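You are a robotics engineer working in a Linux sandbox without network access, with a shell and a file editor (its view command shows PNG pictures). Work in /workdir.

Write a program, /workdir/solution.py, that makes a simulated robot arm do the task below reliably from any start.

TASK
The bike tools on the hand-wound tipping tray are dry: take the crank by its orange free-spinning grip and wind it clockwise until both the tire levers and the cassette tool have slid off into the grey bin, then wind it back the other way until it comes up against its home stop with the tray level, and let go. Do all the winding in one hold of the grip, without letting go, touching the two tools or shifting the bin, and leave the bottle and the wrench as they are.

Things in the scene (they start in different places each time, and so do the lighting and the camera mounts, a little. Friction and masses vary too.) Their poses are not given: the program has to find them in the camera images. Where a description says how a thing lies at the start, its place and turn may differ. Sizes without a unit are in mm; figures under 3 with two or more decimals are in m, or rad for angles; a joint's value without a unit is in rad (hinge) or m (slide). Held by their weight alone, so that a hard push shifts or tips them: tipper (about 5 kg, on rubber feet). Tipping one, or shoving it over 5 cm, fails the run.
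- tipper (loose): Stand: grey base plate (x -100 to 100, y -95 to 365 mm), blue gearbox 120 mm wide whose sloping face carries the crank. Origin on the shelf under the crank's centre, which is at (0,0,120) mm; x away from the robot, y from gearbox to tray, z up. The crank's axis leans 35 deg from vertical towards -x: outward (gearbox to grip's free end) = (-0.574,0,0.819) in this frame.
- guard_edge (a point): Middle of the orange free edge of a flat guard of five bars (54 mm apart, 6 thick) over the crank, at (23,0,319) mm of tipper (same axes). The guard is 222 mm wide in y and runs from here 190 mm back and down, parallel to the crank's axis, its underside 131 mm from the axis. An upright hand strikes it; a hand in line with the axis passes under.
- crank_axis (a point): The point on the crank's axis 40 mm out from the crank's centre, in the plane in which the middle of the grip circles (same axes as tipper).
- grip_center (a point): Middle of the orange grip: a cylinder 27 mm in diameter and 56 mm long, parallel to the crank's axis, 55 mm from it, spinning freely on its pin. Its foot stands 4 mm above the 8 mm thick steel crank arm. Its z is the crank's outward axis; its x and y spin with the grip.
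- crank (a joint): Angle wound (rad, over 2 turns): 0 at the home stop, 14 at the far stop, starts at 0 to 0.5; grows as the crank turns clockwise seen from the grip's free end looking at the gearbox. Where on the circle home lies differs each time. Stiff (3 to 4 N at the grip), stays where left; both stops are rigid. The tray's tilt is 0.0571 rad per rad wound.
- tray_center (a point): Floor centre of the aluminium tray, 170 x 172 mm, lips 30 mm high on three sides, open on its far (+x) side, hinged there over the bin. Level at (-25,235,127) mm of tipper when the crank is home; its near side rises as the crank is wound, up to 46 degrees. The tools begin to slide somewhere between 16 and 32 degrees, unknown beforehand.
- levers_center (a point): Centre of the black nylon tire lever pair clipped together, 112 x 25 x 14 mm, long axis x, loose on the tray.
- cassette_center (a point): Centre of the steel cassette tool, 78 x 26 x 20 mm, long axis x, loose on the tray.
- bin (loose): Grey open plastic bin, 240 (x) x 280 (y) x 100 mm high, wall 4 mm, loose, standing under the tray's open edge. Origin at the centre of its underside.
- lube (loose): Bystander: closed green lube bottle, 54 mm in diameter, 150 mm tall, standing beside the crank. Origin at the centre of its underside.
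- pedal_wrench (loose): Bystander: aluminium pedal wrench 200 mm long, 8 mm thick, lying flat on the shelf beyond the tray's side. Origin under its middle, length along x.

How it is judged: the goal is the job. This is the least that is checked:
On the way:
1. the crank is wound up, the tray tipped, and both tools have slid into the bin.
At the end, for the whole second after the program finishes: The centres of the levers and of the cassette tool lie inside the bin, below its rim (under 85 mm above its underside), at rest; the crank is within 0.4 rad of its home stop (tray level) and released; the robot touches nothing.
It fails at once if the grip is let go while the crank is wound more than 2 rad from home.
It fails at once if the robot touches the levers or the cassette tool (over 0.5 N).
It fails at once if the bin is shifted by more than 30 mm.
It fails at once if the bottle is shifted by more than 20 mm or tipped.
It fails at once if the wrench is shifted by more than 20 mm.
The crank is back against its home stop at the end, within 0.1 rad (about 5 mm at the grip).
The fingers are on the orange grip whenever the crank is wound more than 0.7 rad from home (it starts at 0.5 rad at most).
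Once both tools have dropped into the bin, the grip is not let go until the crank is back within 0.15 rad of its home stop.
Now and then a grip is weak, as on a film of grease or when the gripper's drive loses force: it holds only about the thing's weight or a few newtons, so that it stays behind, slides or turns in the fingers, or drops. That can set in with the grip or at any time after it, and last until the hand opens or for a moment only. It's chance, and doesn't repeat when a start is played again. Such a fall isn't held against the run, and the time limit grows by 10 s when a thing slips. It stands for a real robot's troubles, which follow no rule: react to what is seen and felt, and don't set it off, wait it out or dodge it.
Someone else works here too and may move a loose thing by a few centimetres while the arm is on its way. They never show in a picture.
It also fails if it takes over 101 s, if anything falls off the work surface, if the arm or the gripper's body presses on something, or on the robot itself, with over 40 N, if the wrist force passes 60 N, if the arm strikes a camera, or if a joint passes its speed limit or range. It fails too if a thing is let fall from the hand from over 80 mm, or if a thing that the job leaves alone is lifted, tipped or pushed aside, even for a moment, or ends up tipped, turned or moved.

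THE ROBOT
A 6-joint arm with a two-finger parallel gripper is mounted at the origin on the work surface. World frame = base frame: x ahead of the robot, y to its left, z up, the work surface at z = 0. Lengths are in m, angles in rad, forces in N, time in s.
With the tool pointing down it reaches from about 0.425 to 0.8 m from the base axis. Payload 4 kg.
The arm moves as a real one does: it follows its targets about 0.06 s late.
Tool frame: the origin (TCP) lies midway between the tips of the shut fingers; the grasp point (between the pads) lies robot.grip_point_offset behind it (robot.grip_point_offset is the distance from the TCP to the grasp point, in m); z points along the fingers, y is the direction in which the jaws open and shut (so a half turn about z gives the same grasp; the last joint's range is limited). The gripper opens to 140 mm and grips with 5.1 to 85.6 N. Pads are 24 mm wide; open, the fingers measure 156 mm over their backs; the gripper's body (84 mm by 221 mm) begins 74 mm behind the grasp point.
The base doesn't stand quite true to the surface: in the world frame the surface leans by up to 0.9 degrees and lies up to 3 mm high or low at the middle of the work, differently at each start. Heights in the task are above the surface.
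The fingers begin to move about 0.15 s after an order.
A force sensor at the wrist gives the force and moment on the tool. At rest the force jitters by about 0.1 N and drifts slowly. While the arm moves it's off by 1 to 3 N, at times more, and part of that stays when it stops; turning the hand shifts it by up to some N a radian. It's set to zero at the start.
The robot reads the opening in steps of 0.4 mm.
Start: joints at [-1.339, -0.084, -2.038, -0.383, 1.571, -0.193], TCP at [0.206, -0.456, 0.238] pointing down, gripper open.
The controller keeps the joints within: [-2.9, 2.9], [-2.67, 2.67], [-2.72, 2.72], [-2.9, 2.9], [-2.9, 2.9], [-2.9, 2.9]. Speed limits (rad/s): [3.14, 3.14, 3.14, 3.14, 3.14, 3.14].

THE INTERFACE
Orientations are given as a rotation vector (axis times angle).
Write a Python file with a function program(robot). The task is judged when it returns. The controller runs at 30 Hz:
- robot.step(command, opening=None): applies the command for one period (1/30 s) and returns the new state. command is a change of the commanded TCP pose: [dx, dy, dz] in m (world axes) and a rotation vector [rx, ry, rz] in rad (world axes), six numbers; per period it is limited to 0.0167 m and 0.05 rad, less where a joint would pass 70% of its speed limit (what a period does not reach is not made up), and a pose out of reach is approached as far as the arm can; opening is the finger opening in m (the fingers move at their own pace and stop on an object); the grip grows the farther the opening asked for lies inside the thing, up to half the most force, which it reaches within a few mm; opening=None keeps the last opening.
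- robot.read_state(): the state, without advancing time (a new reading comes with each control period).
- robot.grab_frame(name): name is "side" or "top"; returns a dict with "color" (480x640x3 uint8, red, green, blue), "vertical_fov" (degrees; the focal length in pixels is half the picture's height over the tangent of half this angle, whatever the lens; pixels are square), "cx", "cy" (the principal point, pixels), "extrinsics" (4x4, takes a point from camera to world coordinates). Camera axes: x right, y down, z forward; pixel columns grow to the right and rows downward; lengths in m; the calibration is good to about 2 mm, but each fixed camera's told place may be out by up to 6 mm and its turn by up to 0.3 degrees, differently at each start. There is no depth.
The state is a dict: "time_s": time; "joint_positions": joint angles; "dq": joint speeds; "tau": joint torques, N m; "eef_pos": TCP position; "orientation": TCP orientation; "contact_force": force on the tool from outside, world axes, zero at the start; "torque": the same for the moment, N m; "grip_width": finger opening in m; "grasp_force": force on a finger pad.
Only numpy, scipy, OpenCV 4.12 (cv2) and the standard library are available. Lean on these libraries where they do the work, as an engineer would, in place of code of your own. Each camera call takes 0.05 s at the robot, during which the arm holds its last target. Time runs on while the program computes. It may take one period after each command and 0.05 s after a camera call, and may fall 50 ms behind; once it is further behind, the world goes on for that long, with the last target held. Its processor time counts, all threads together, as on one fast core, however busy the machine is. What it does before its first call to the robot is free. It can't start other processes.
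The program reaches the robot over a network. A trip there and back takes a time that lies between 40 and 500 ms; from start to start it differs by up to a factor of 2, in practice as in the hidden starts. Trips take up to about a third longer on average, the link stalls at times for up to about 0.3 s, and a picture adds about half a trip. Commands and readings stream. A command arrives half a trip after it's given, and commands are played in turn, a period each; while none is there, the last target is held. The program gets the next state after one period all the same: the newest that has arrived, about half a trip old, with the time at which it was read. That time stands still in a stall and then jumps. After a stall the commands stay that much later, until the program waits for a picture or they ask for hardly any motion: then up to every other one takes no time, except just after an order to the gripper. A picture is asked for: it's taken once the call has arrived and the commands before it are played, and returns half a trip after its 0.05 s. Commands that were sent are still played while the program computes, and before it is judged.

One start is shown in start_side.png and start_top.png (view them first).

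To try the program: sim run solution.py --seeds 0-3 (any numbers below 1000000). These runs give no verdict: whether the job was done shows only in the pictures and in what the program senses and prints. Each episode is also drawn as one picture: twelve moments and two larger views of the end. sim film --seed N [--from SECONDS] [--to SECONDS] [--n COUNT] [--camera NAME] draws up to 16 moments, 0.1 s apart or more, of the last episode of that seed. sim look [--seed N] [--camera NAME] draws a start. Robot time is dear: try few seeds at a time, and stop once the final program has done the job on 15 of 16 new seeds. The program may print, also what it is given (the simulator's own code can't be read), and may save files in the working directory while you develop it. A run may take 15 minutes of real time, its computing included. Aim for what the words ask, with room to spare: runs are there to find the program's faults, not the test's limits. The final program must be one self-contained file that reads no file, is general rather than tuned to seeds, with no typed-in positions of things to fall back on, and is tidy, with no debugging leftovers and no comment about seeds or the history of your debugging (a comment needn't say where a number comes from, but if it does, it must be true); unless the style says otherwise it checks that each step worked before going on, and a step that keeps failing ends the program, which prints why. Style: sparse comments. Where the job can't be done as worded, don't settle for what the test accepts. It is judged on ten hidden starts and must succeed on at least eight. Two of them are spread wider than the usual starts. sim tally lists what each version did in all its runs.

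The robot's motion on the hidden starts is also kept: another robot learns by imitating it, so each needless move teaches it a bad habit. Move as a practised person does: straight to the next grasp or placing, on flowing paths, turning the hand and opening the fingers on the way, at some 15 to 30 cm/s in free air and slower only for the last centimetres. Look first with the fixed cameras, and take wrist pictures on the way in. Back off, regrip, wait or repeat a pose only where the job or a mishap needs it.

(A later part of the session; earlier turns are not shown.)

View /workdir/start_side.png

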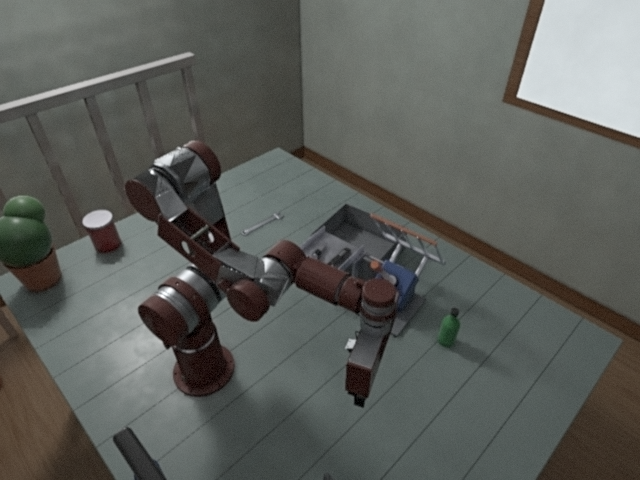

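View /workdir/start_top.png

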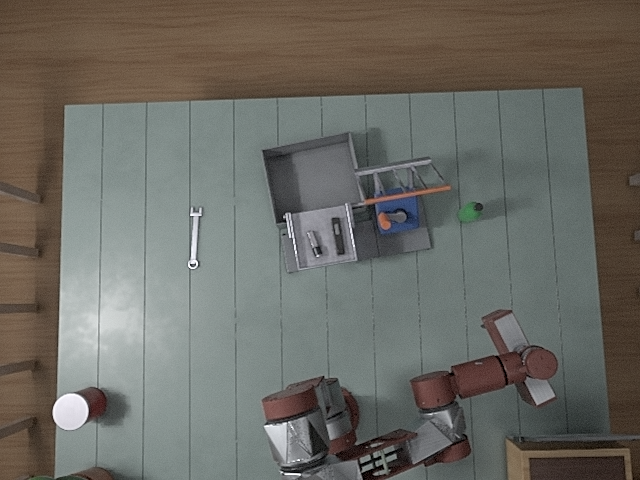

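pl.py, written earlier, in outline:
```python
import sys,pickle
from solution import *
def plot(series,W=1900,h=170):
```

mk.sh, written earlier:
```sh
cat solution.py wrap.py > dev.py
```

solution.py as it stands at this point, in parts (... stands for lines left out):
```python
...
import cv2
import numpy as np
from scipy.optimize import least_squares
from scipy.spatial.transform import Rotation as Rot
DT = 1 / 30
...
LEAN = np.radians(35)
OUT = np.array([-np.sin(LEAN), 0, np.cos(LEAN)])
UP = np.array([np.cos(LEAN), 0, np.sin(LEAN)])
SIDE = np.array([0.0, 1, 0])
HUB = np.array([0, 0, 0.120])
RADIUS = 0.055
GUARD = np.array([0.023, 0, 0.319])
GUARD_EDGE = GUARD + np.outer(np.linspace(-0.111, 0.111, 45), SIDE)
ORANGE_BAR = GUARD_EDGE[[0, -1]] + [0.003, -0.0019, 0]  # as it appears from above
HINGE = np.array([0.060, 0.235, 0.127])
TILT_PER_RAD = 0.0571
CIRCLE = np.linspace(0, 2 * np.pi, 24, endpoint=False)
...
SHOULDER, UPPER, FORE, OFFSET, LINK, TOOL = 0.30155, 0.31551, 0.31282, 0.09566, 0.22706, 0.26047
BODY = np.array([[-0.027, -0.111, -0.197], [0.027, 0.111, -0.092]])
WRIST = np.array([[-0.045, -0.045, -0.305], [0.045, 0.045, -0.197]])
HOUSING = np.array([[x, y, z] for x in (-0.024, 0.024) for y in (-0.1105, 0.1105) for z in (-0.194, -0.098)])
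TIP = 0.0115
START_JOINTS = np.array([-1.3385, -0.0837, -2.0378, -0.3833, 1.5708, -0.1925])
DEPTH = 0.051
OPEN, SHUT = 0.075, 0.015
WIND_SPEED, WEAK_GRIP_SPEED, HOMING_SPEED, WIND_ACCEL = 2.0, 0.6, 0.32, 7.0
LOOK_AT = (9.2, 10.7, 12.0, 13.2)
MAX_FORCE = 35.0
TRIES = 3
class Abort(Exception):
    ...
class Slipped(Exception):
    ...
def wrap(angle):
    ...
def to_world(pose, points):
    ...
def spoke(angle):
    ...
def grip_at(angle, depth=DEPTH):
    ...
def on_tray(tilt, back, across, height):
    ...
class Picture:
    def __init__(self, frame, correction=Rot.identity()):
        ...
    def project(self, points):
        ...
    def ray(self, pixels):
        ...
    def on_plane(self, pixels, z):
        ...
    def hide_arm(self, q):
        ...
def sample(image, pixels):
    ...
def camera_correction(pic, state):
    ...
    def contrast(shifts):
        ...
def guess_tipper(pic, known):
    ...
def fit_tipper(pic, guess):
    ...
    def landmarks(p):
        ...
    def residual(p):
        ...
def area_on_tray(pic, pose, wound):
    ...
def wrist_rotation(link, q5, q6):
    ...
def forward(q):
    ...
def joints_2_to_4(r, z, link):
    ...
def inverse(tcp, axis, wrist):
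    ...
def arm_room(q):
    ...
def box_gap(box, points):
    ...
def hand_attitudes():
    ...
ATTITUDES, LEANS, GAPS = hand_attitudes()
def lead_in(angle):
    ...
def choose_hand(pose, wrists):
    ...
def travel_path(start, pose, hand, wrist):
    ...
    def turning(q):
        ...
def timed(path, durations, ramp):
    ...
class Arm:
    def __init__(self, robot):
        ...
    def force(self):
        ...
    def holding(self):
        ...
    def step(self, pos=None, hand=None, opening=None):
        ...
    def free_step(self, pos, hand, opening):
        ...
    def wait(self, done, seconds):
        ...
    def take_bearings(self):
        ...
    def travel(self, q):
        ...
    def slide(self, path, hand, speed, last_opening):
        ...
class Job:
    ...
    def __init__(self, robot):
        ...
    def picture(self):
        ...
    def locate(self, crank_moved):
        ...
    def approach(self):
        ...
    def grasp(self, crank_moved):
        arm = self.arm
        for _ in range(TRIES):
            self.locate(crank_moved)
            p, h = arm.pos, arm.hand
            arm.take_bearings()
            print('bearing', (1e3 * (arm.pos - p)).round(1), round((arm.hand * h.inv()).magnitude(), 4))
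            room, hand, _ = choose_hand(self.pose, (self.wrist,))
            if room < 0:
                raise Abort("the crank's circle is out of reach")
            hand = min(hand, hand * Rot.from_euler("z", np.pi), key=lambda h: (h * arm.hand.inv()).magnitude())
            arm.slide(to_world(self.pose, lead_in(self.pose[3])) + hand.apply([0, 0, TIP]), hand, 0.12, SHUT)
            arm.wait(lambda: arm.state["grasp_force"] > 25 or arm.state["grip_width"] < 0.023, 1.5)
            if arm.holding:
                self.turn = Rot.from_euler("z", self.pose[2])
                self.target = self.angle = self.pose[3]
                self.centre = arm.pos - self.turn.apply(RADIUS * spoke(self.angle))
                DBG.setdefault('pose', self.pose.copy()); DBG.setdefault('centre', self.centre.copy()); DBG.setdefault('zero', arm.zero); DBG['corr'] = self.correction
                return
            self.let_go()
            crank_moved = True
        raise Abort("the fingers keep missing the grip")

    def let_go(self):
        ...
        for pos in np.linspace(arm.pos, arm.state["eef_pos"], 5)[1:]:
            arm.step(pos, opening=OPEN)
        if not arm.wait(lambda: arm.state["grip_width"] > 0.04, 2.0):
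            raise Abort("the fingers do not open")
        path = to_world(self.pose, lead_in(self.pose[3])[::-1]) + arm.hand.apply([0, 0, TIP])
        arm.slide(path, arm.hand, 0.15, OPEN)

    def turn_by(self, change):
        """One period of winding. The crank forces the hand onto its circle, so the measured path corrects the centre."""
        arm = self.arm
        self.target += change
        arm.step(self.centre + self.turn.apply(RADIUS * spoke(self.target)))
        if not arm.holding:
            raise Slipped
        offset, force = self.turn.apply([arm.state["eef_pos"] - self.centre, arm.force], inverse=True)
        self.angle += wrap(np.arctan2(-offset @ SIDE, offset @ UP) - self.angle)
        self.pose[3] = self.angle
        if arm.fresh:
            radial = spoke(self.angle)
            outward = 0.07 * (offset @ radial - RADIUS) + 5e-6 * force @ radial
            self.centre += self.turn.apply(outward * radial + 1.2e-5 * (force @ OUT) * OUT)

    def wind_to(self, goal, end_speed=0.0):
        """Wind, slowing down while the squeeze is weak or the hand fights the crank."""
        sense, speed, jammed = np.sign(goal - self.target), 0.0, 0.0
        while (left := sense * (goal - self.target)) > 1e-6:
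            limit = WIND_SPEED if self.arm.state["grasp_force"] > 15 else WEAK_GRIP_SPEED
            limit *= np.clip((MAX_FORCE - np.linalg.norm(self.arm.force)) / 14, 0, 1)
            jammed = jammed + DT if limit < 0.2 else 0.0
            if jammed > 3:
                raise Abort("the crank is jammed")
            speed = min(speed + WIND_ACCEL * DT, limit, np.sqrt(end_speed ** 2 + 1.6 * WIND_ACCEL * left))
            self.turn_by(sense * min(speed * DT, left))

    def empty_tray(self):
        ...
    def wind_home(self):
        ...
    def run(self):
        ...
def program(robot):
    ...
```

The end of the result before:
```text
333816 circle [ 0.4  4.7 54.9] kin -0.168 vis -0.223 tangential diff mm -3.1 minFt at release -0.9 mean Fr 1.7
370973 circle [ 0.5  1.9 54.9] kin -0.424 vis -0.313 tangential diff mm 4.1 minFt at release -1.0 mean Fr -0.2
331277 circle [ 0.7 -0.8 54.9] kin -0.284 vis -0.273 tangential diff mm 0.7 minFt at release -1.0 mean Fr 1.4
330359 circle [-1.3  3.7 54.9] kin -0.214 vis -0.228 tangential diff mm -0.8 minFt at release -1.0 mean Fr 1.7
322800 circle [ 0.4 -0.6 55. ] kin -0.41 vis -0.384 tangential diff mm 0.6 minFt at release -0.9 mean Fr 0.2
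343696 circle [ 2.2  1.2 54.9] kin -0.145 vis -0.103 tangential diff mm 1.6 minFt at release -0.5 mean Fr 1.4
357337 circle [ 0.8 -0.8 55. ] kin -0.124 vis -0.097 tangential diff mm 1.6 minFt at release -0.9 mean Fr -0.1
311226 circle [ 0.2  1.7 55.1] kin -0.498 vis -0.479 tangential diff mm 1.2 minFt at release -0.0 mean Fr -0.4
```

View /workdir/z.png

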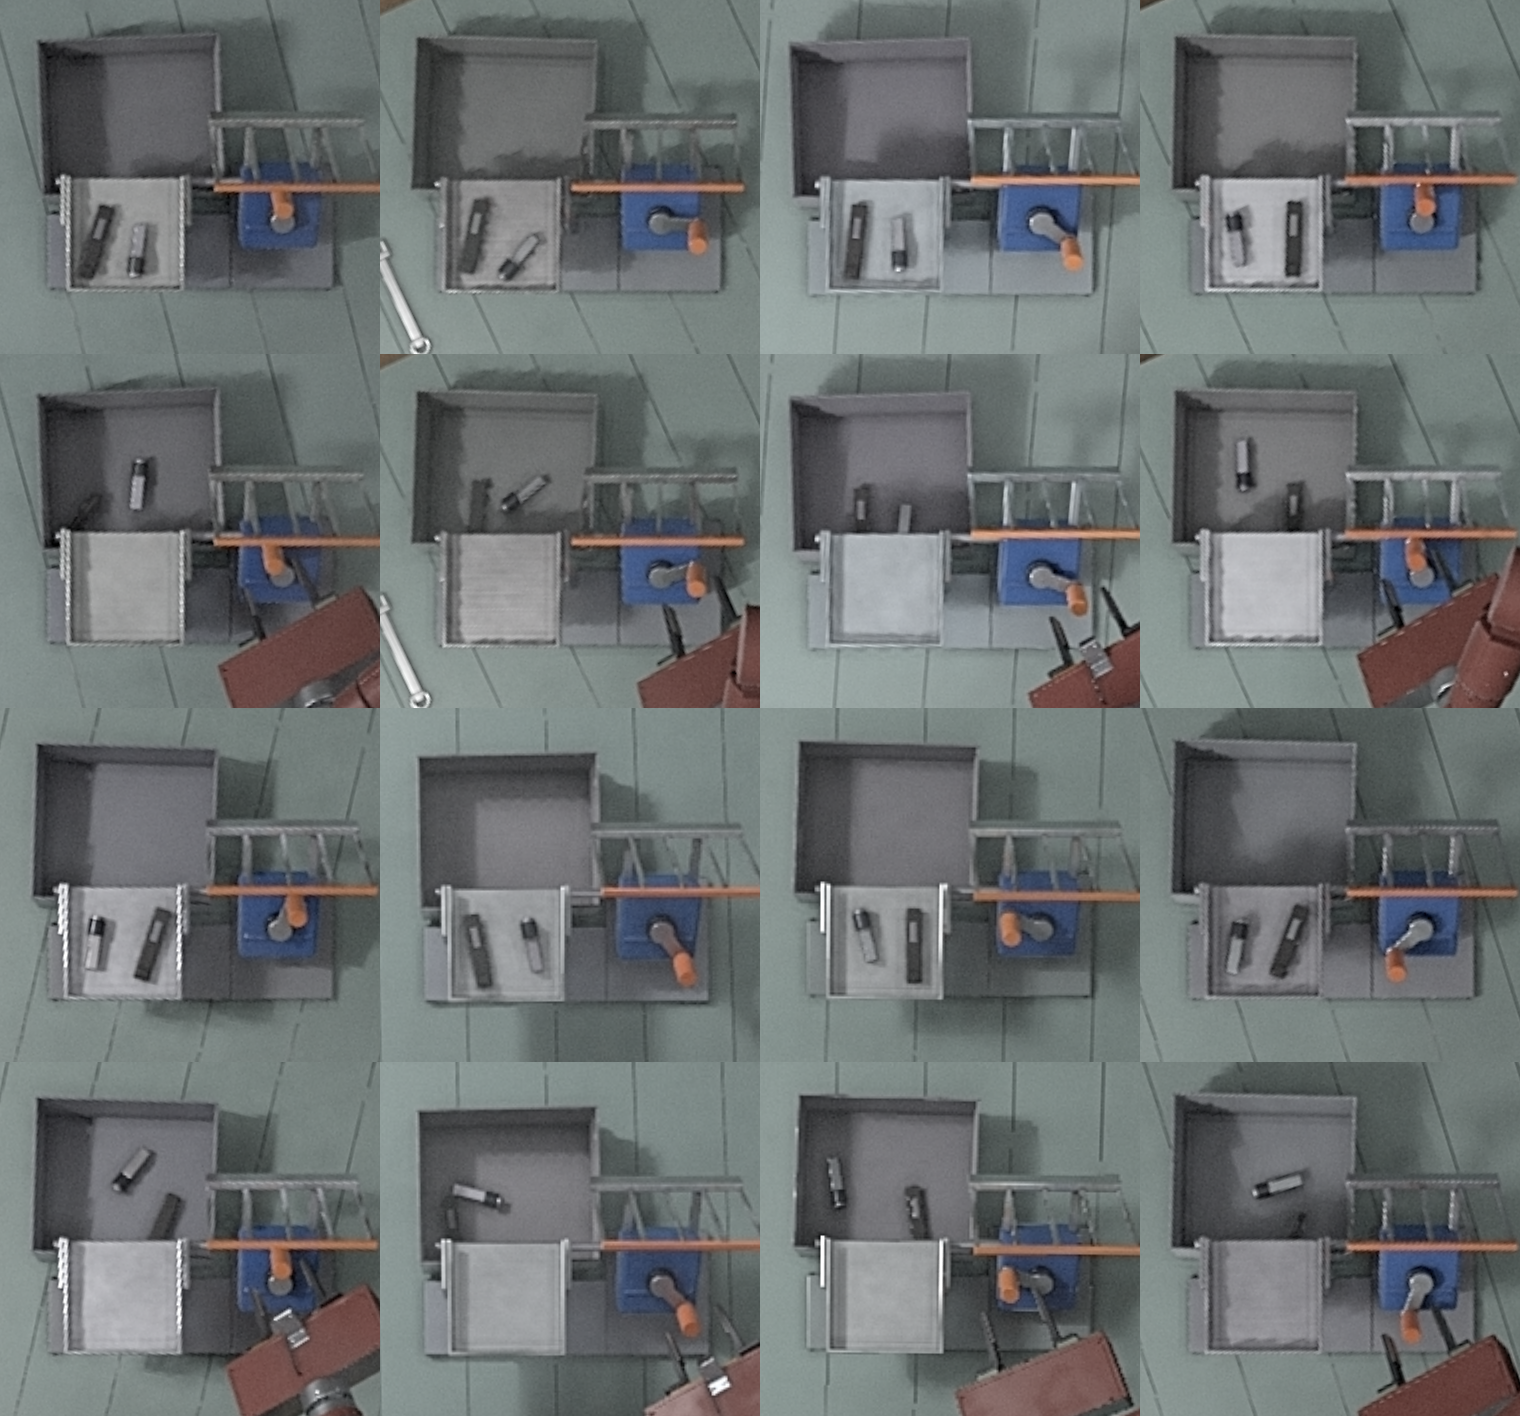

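```bash
cd /workdir; cat > ov5.py <<'E'
from solution import *
import pickle,sys
rows=[]
for tag,home in (('370973',1.236),('333816',-.34),('330359',-.23)):
  log,pics,D=pickle.load(open(f'data/r{tag}.pkl','rb'));p=D['pose'];T=[]
  B=Rot.from_euler('z',p[2]).apply(np.array([UP,-SIDE,OUT]));k=[i for i,l in enumerate(log) if l[2]['grasp_force']>1];X=(np.array([l[2]['eef_pos'] for l in log])-D['centre'])@B.T
  Y=X[k[5]:k[-20]];o=least_squares(lambda p:np.hypot(Y[:,0]-p[0],Y[:,1]-p[1])-p[2],[0,0,.055]);th=np.arctan2(X[:,1]-o.x[1],X[:,0]-o.x[0])
  for (i,n,f),a in ((pics[1],th[k[3]]),(pics[2],None),(pics[-1],th[k[-1]-11])):
    i=min(i,len(log)-1);a=th[i] if a is None else a
    c=Picture(f,D['corr']);u,y=np.mgrid[.075:-.075:-.0003,.09:-.09:-.0003];px=c.project(to_world(p,HUB+.008*OUT+u[...,None]*UP+y[...,None]*SIDE));z=np.clip(sample(c.rgb,px)*1.4,0,255).astype('u1')[...,::-1].copy()
    for d,col in ((0,(0,255,0)),(.1,(0,0,255))):
        t=c.project(to_world(p,grip_at(a+d,.068)+.0135*spoke(np.linspace(0,6.3,24))))
        for q in t: j=np.unravel_index(np.linalg.norm(px-q,axis=-1).argmin(),u.shape);cv2.circle(z,(int(j[1]),int(j[0])),2,col,-1)
    cv2.circle(z,(300,250),60,(0,255,255));T.append(z)
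  rows.append(np.hstack(T))
cv2.imwrite('z.png',np.vstack(rows))
E
python ov5.py
```

View /workdir/z.png

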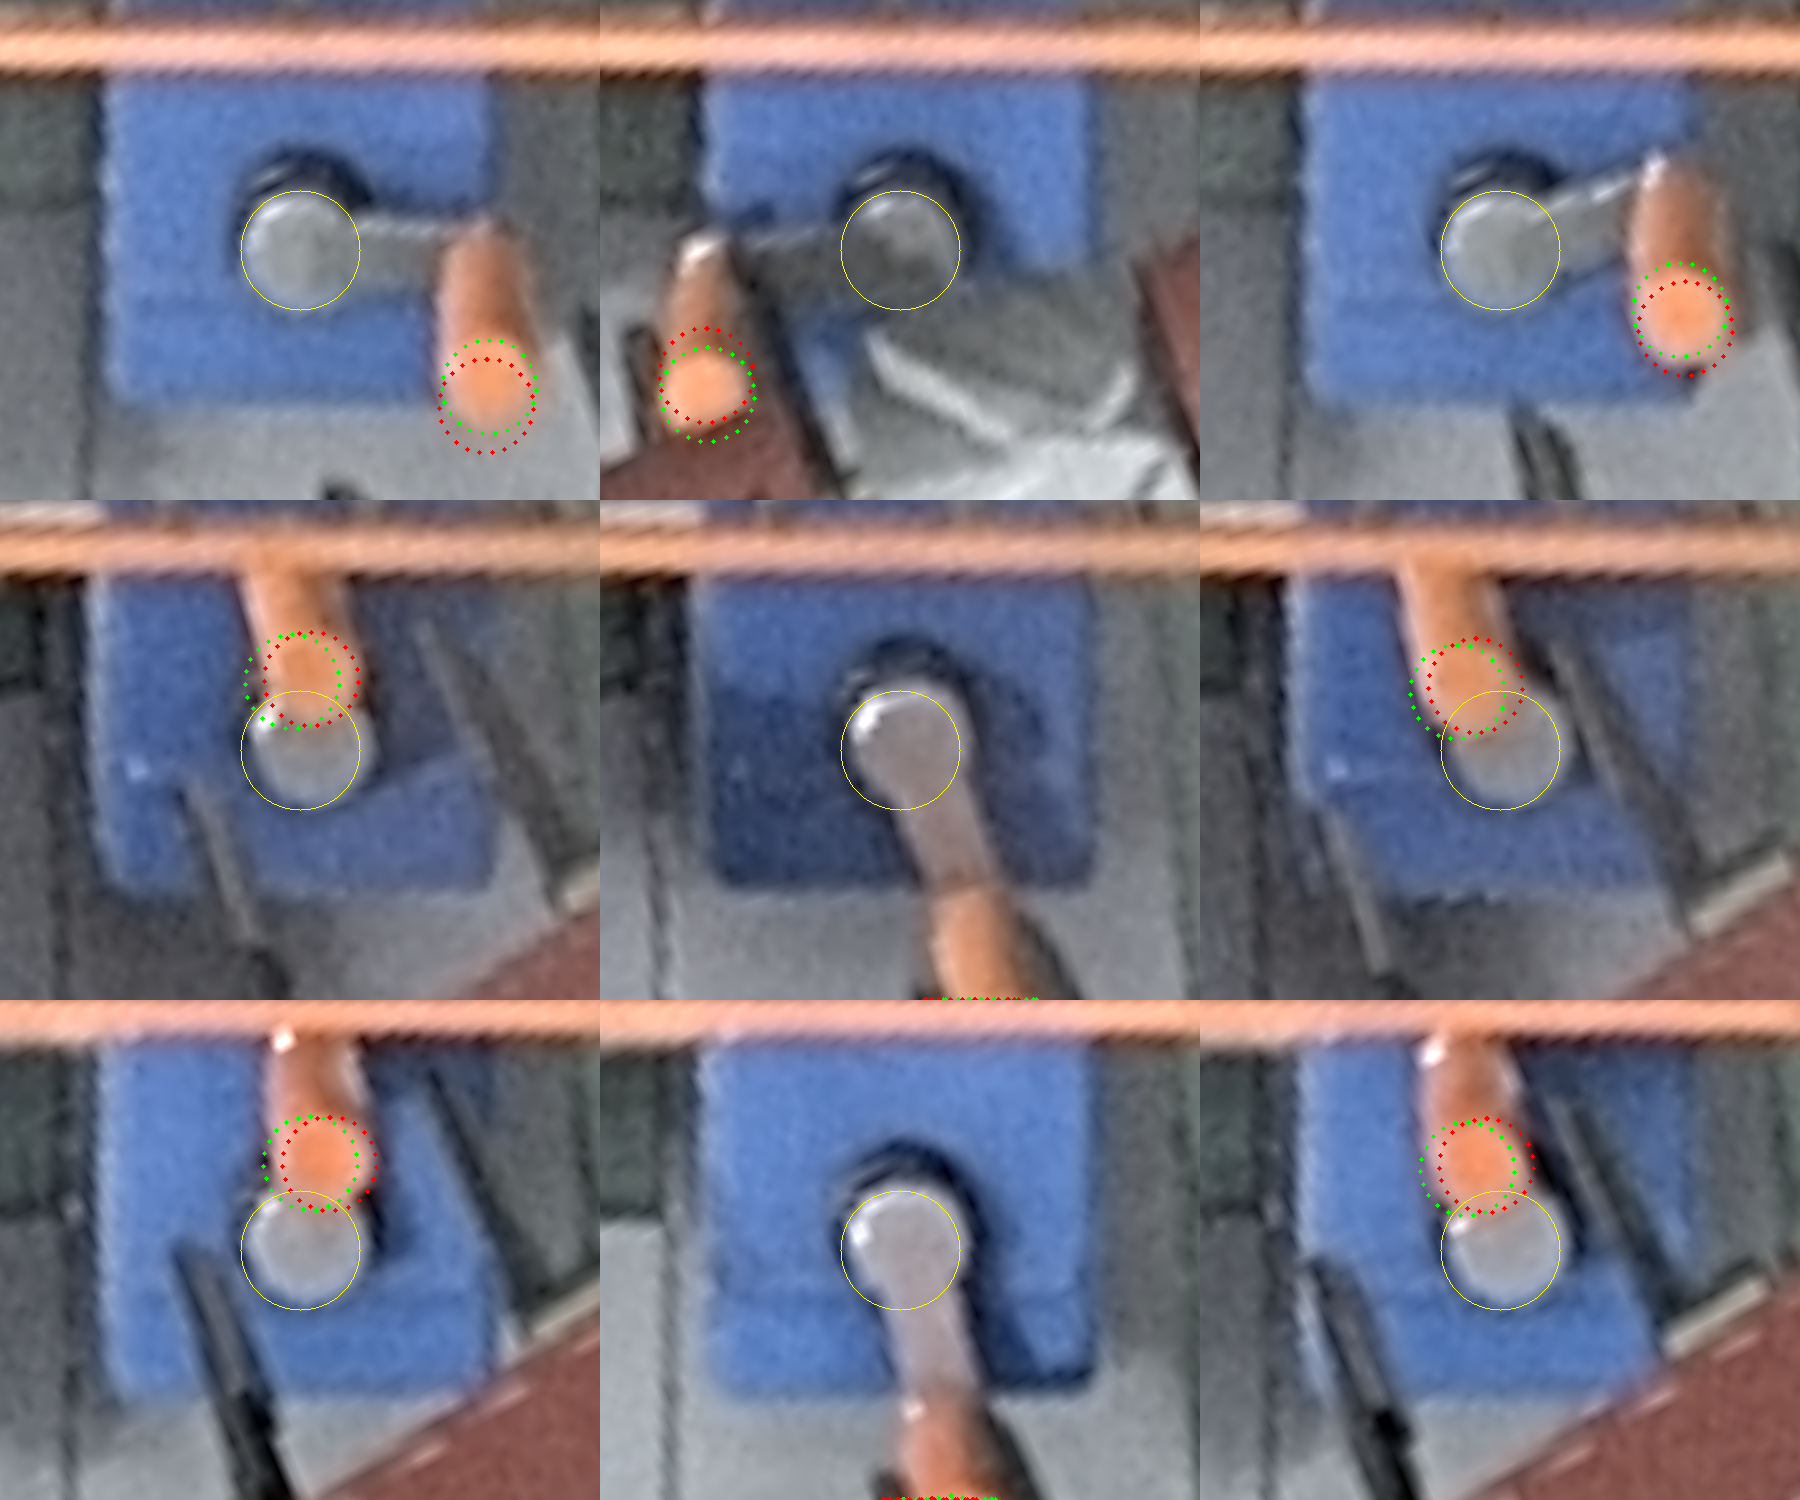

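```bash
cd /workdir; python - <<'E'
s=open('solution.py').read()
def rep(a,b):
    global s
    assert s.count(a)==1,a
    s=s.replace(a,b)
rep("arm.step(self.centre + self.turn.apply(RADIUS * spoke(self.target)))","arm.step(self.centre + self.turn.apply(self.radius * spoke(self.target)))")
rep("                self.target = self.angle = self.pose[3]\n","                self.target = self.angle = self.pose[3]\n                self.radius = RADIUS\n")
rep("""            outward = 0.07 * (offset @ radial - RADIUS) + 5e-6 * force @ radial
            self.centre += self.turn.apply(outward * radial + 1.2e-5 * (force @ OUT) * OUT)
""","""            self.centre += self.turn.apply(0.08 * (offset @ radial - RADIUS) * radial + 1.2e-5 * (force @ OUT) * OUT)
            self.radius = np.clip(self.radius + 5e-6 * force @ radial, RADIUS - 0.002, RADIUS + 0.002)
""")
open('solution.py','w').write(s)
E
cat > inject.py <<'E'

_lg = Job.let_go
def lg(self):
    self.robot.grab_frame('top'); self.arm.step(); _lg(self)
Job.let_go = lg
E
sh mk.sh; cat dev.py inject.py > dev2.py; sim run dev2.py --seeds 21 | grep -v drawn;  sim run dev2.py --seeds 25 | grep -v drawn; cat > ov6.py <<'E'
from solution import *
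import pickle,sys
rows=[]
for tag in ('370973','343696'):
  log,pics,D=pickle.load(open(f'data/r{tag}.pkl','rb'));p=D['pose'];T=[]
  for i,n,f in pics[-2:]:
    c=Picture(f,D['corr']);u,y=np.mgrid[.055:-.11:-.0003,.09:-.09:-.0003];px=c.project(to_world(p,HUB+.008*OUT+u[...,None]*UP+y[...,None]*SIDE));z=np.clip(sample(c.rgb,px)*1.4,0,255).astype('u1')[...,::-1].copy();T.append(z)
  T.append(np.dstack([T[1][...,2],T[0][...,2],T[0][...,2]]))
  for z in T[:2]: z[::50]=0;z[:,::50]=0
  rows.append(np.hstack(T))
cv2.imwrite('z.png',np.vstack(rows))
E
python ov6.py
```

View /workdir/z.png

```text
seed 21: ran (19.57 s)
  peaks (forces smoothed over 0.04 s; joint_speed as a share of its limit): {'wrist_N': 14.17, 'joint_speed': 0.47}
  printed:
    fit [ 0.5087 -0.0313 -0.4408  1.6703] 0.026
    room 0.018 -1 [-0.07  0.2  -0.02]
    fit [ 0.5088 -0.0311 -0.441   1.6668] 0.026
    bearing [-0.1  0.2 -0.5] 0.0005
    tray 9.2 0 1.0
    home -0.429 9.5
    Done: tray emptied, crank home.
    END angle-home 0.111 shift mm [1.4 0.4] 0.032
    tag 370973
1 run
seed 25: ran (17.27 s)
  peaks (forces smoothed over 0.04 s; joint_speed as a share of its limit): {'wrist_N': 27.66, 'joint_speed': 0.4}
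  printed:
    fit [ 0.5162 -0.2959 -0.0303  2.4548] 0.024
    room 0.018 1 [ 0.15 -0.02 -0.05]
    fit [ 0.5166 -0.2956 -0.03    2.4535] 0.028
    bearing [-0.  -1.   0.3] 0.002
    tray 9.2 0 1.0
    home -0.106 11.2
    Done: tray emptied, crank home.
    END angle-home 0.005 shift mm [ 0.2 -1.1] 0.02
    tag 343696
1 run
```

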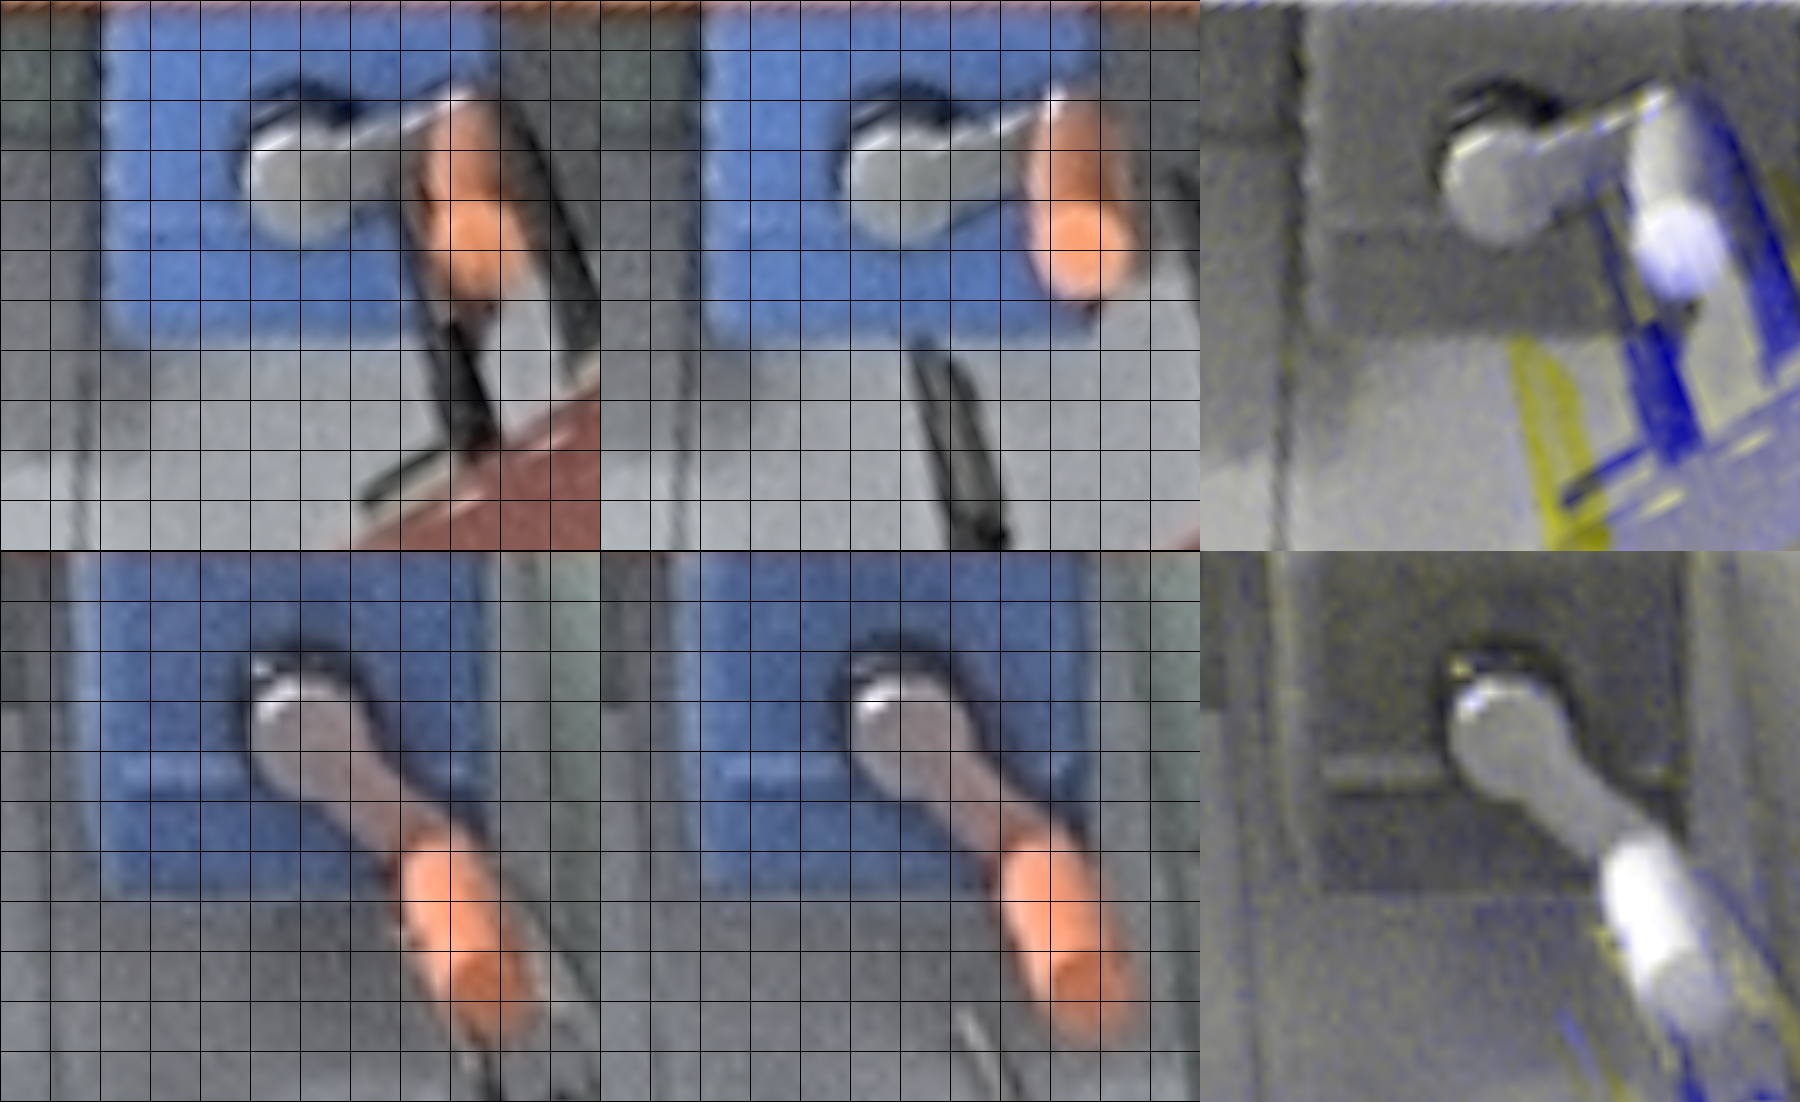

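```bash
cd /workdir; cat > a5.py <<'E'
from pl import *
log,pics,D=pickle.load(open('data/r343696.pkl','rb'));B=Rot.from_euler('z',D['pose'][2]).apply(np.array([UP,-SIDE,OUT]))
k=[i for i,l in enumerate(log) if l[2]['grasp_force']>1];g=lambda n:np.array([l[2][n] for l in log]);X=(g('eef_pos')-D['centre'])@B.T
Y=X[k[5]:k[-20]];o=least_squares(lambda p:np.hypot(Y[:,0]-p[0],Y[:,1]-p[1])-p[2],[0,0,.055]);C=np.cumsum([l[0][:3] for l in log],0)@B.T;C+=X[k[0]-1]-C[k[0]-1];X[:,:2]-=o.x[:2];C[:,:2]-=o.x[:2]
sl=slice(k[0],k[-1]);X=X[sl];C=np.roll(C,6,0)[sl];t=g('time_s')[sl];th=np.arctan2(X[:,1],X[:,0]);F=((g('contact_force')-D['zero'])@B.T)[sl]
cv2.imwrite('z.png',plot([('F rad,ax',t,[F[:,0]*np.cos(th)+F[:,1]*np.sin(th),F[:,2]]),('th',t,th),('r meas,cmd',t,[1e3*np.hypot(*Z[:,:2].T)-55 for Z in (X,C)]),('a meas,cmd',t,[1e3*X[:,2],1e3*C[:,2]]),('dq 1-3',t,g('dq')[sl,:3].T),('dq4-6',t,g('dq')[sl,3:].T)]))
E
python a5.py
```

View /workdir/z.png

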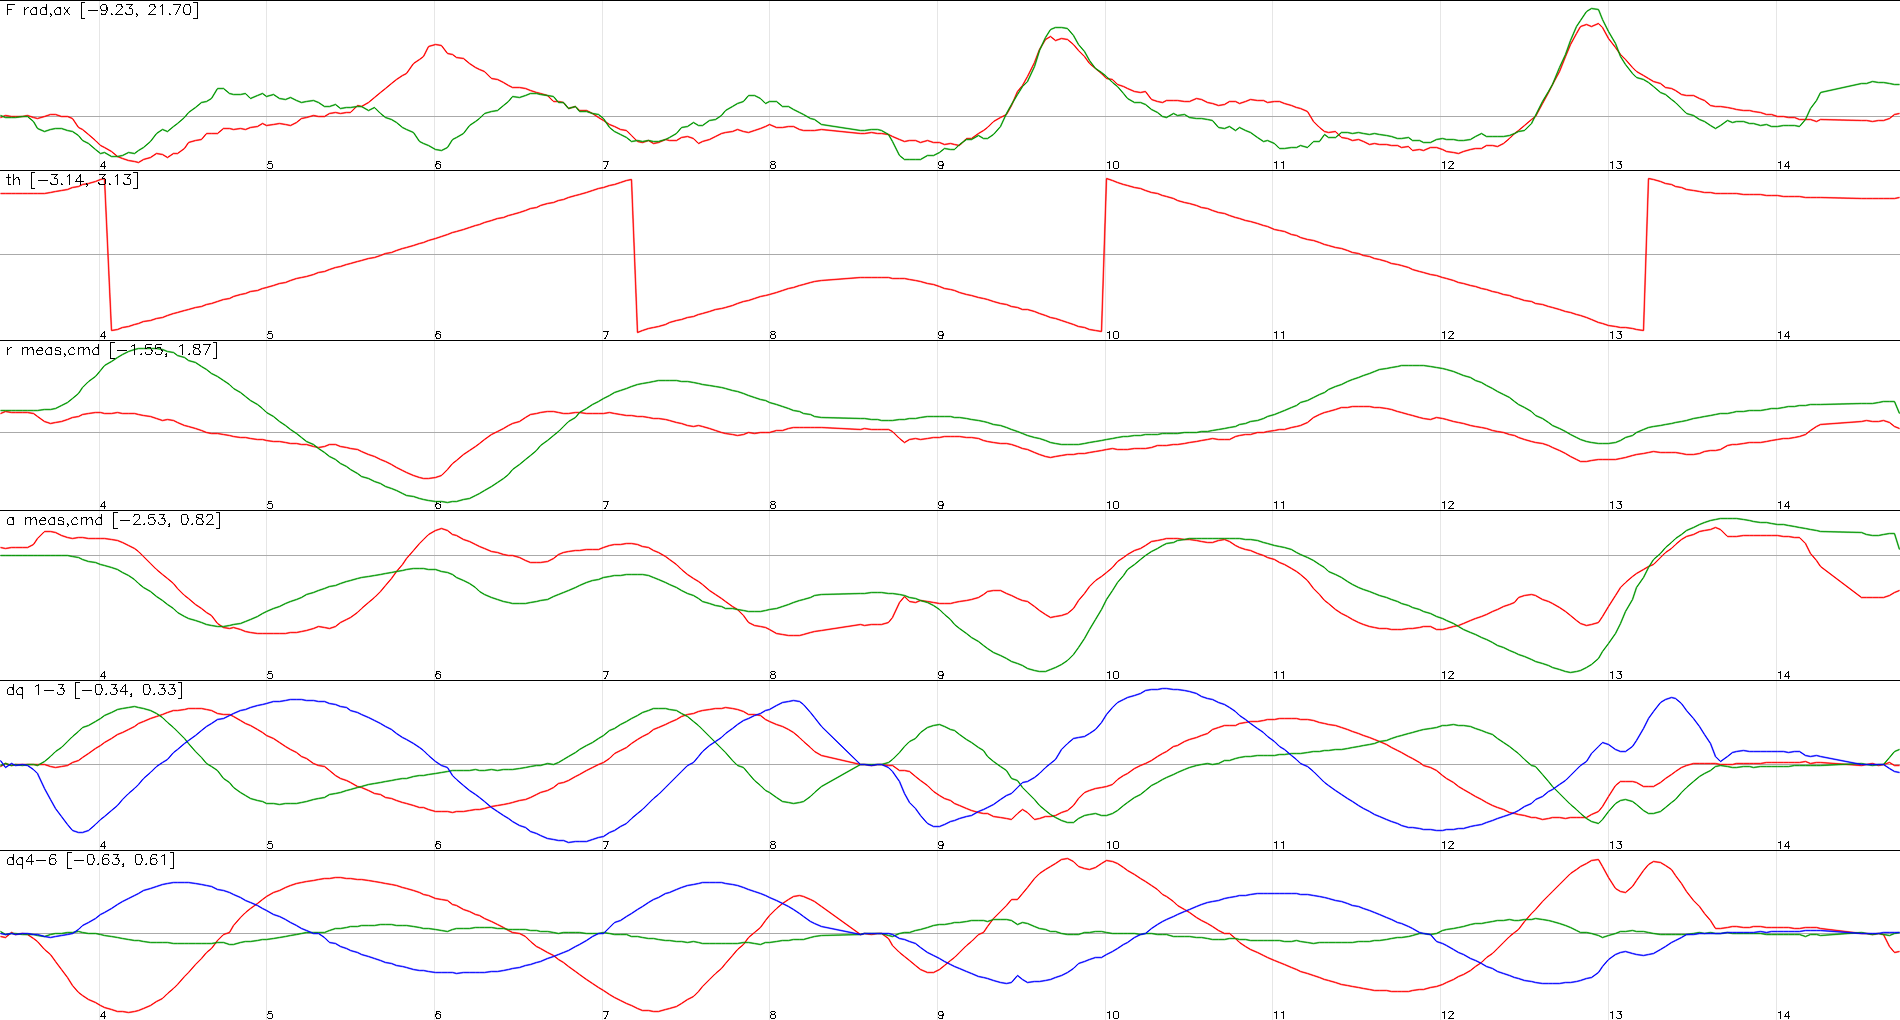

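```bash
cd /workdir; python - <<'E'
s=open('solution.py').read()
a=s.index("    def turn_by");b=s.index("    def wind_to")
s=s[:a]+'''    def turn_by(self, change):
        """One period of winding. The crank forces the hand onto its circle, so the measured path corrects the circle."""
        arm = self.arm
        self.target += change
        aim = spoke(self.target)
        arm.step(self.centre + self.turn.apply(self.radius * aim + (self.wobble @ aim) * OUT))
        if not arm.holding:
            raise Slipped
        offset, force = self.turn.apply([arm.state["eef_pos"] - self.centre, arm.force], inverse=True)
        self.angle += wrap(np.arctan2(-offset @ SIDE, offset @ UP) - self.angle)
        self.pose[3] = self.angle
        if arm.fresh:
            radial = spoke(self.angle)
            self.centre += self.turn.apply(0.08 * (offset @ radial - RADIUS) * radial + 3e-6 * (force @ OUT) * OUT)
            self.wobble += 0.4 * abs(change) * (offset @ OUT - self.wobble @ radial) * radial
            self.radius = np.clip(self.radius + 3e-6 * force @ radial, RADIUS - 0.002, RADIUS + 0.002)

'''+s[b:]
s=s.replace("                self.radius = RADIUS\n","                self.radius, self.wobble = RADIUS, np.zeros(3)\n")
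open('solution.py','w').write(s)
E
sh mk.sh; sim run dev.py --seeds 25 | grep -v drawn;sim run dev.py --seeds 9 | grep -v drawn; python a5.py
```

View /workdir/z.png

```text
seed 25: ran (16.92 s)
  peaks (forces smoothed over 0.04 s; joint_speed as a share of its limit): {'wrist_N': 21.19, 'joint_speed': 0.4}
  printed:
    fit [ 0.5162 -0.2959 -0.0303  2.4548] 0.024
    room 0.018 1 [ 0.15 -0.02 -0.05]
    fit [ 0.5166 -0.2956 -0.03    2.4535] 0.028
    bearing [-0.  -1.   0.3] 0.002
    tray 9.2 0 1.0
    home -0.111 11.0
    Done: tray emptied, crank home.
    END angle-home 0.01 shift mm [-0.3 -0.5] 0.021
    tag 343696
1 run
seed 9: ran (21.72 s)
  peaks (forces smoothed over 0.04 s; joint_speed as a share of its limit): {'wrist_N': 20.97, 'joint_speed': 0.49}
  printed:
    fit [ 0.4879 -0.2267 -0.0434  2.0185] 0.019
    room 0.0137 -1 [-0.16  0.13  0.03]
    fit [ 0.4877 -0.2266 -0.0435  2.0152] 0.024
    bearing [ 0.1 -0.8 -1.2] 0.0038
    tray 9.2 3645 1.0
    tray 10.7 0 1.0
    home -0.271 12.6
    Done: tray emptied, crank home.
    END angle-home 0.064 shift mm [1.1 0.1] 0.018
    tag 344121
1 run
```

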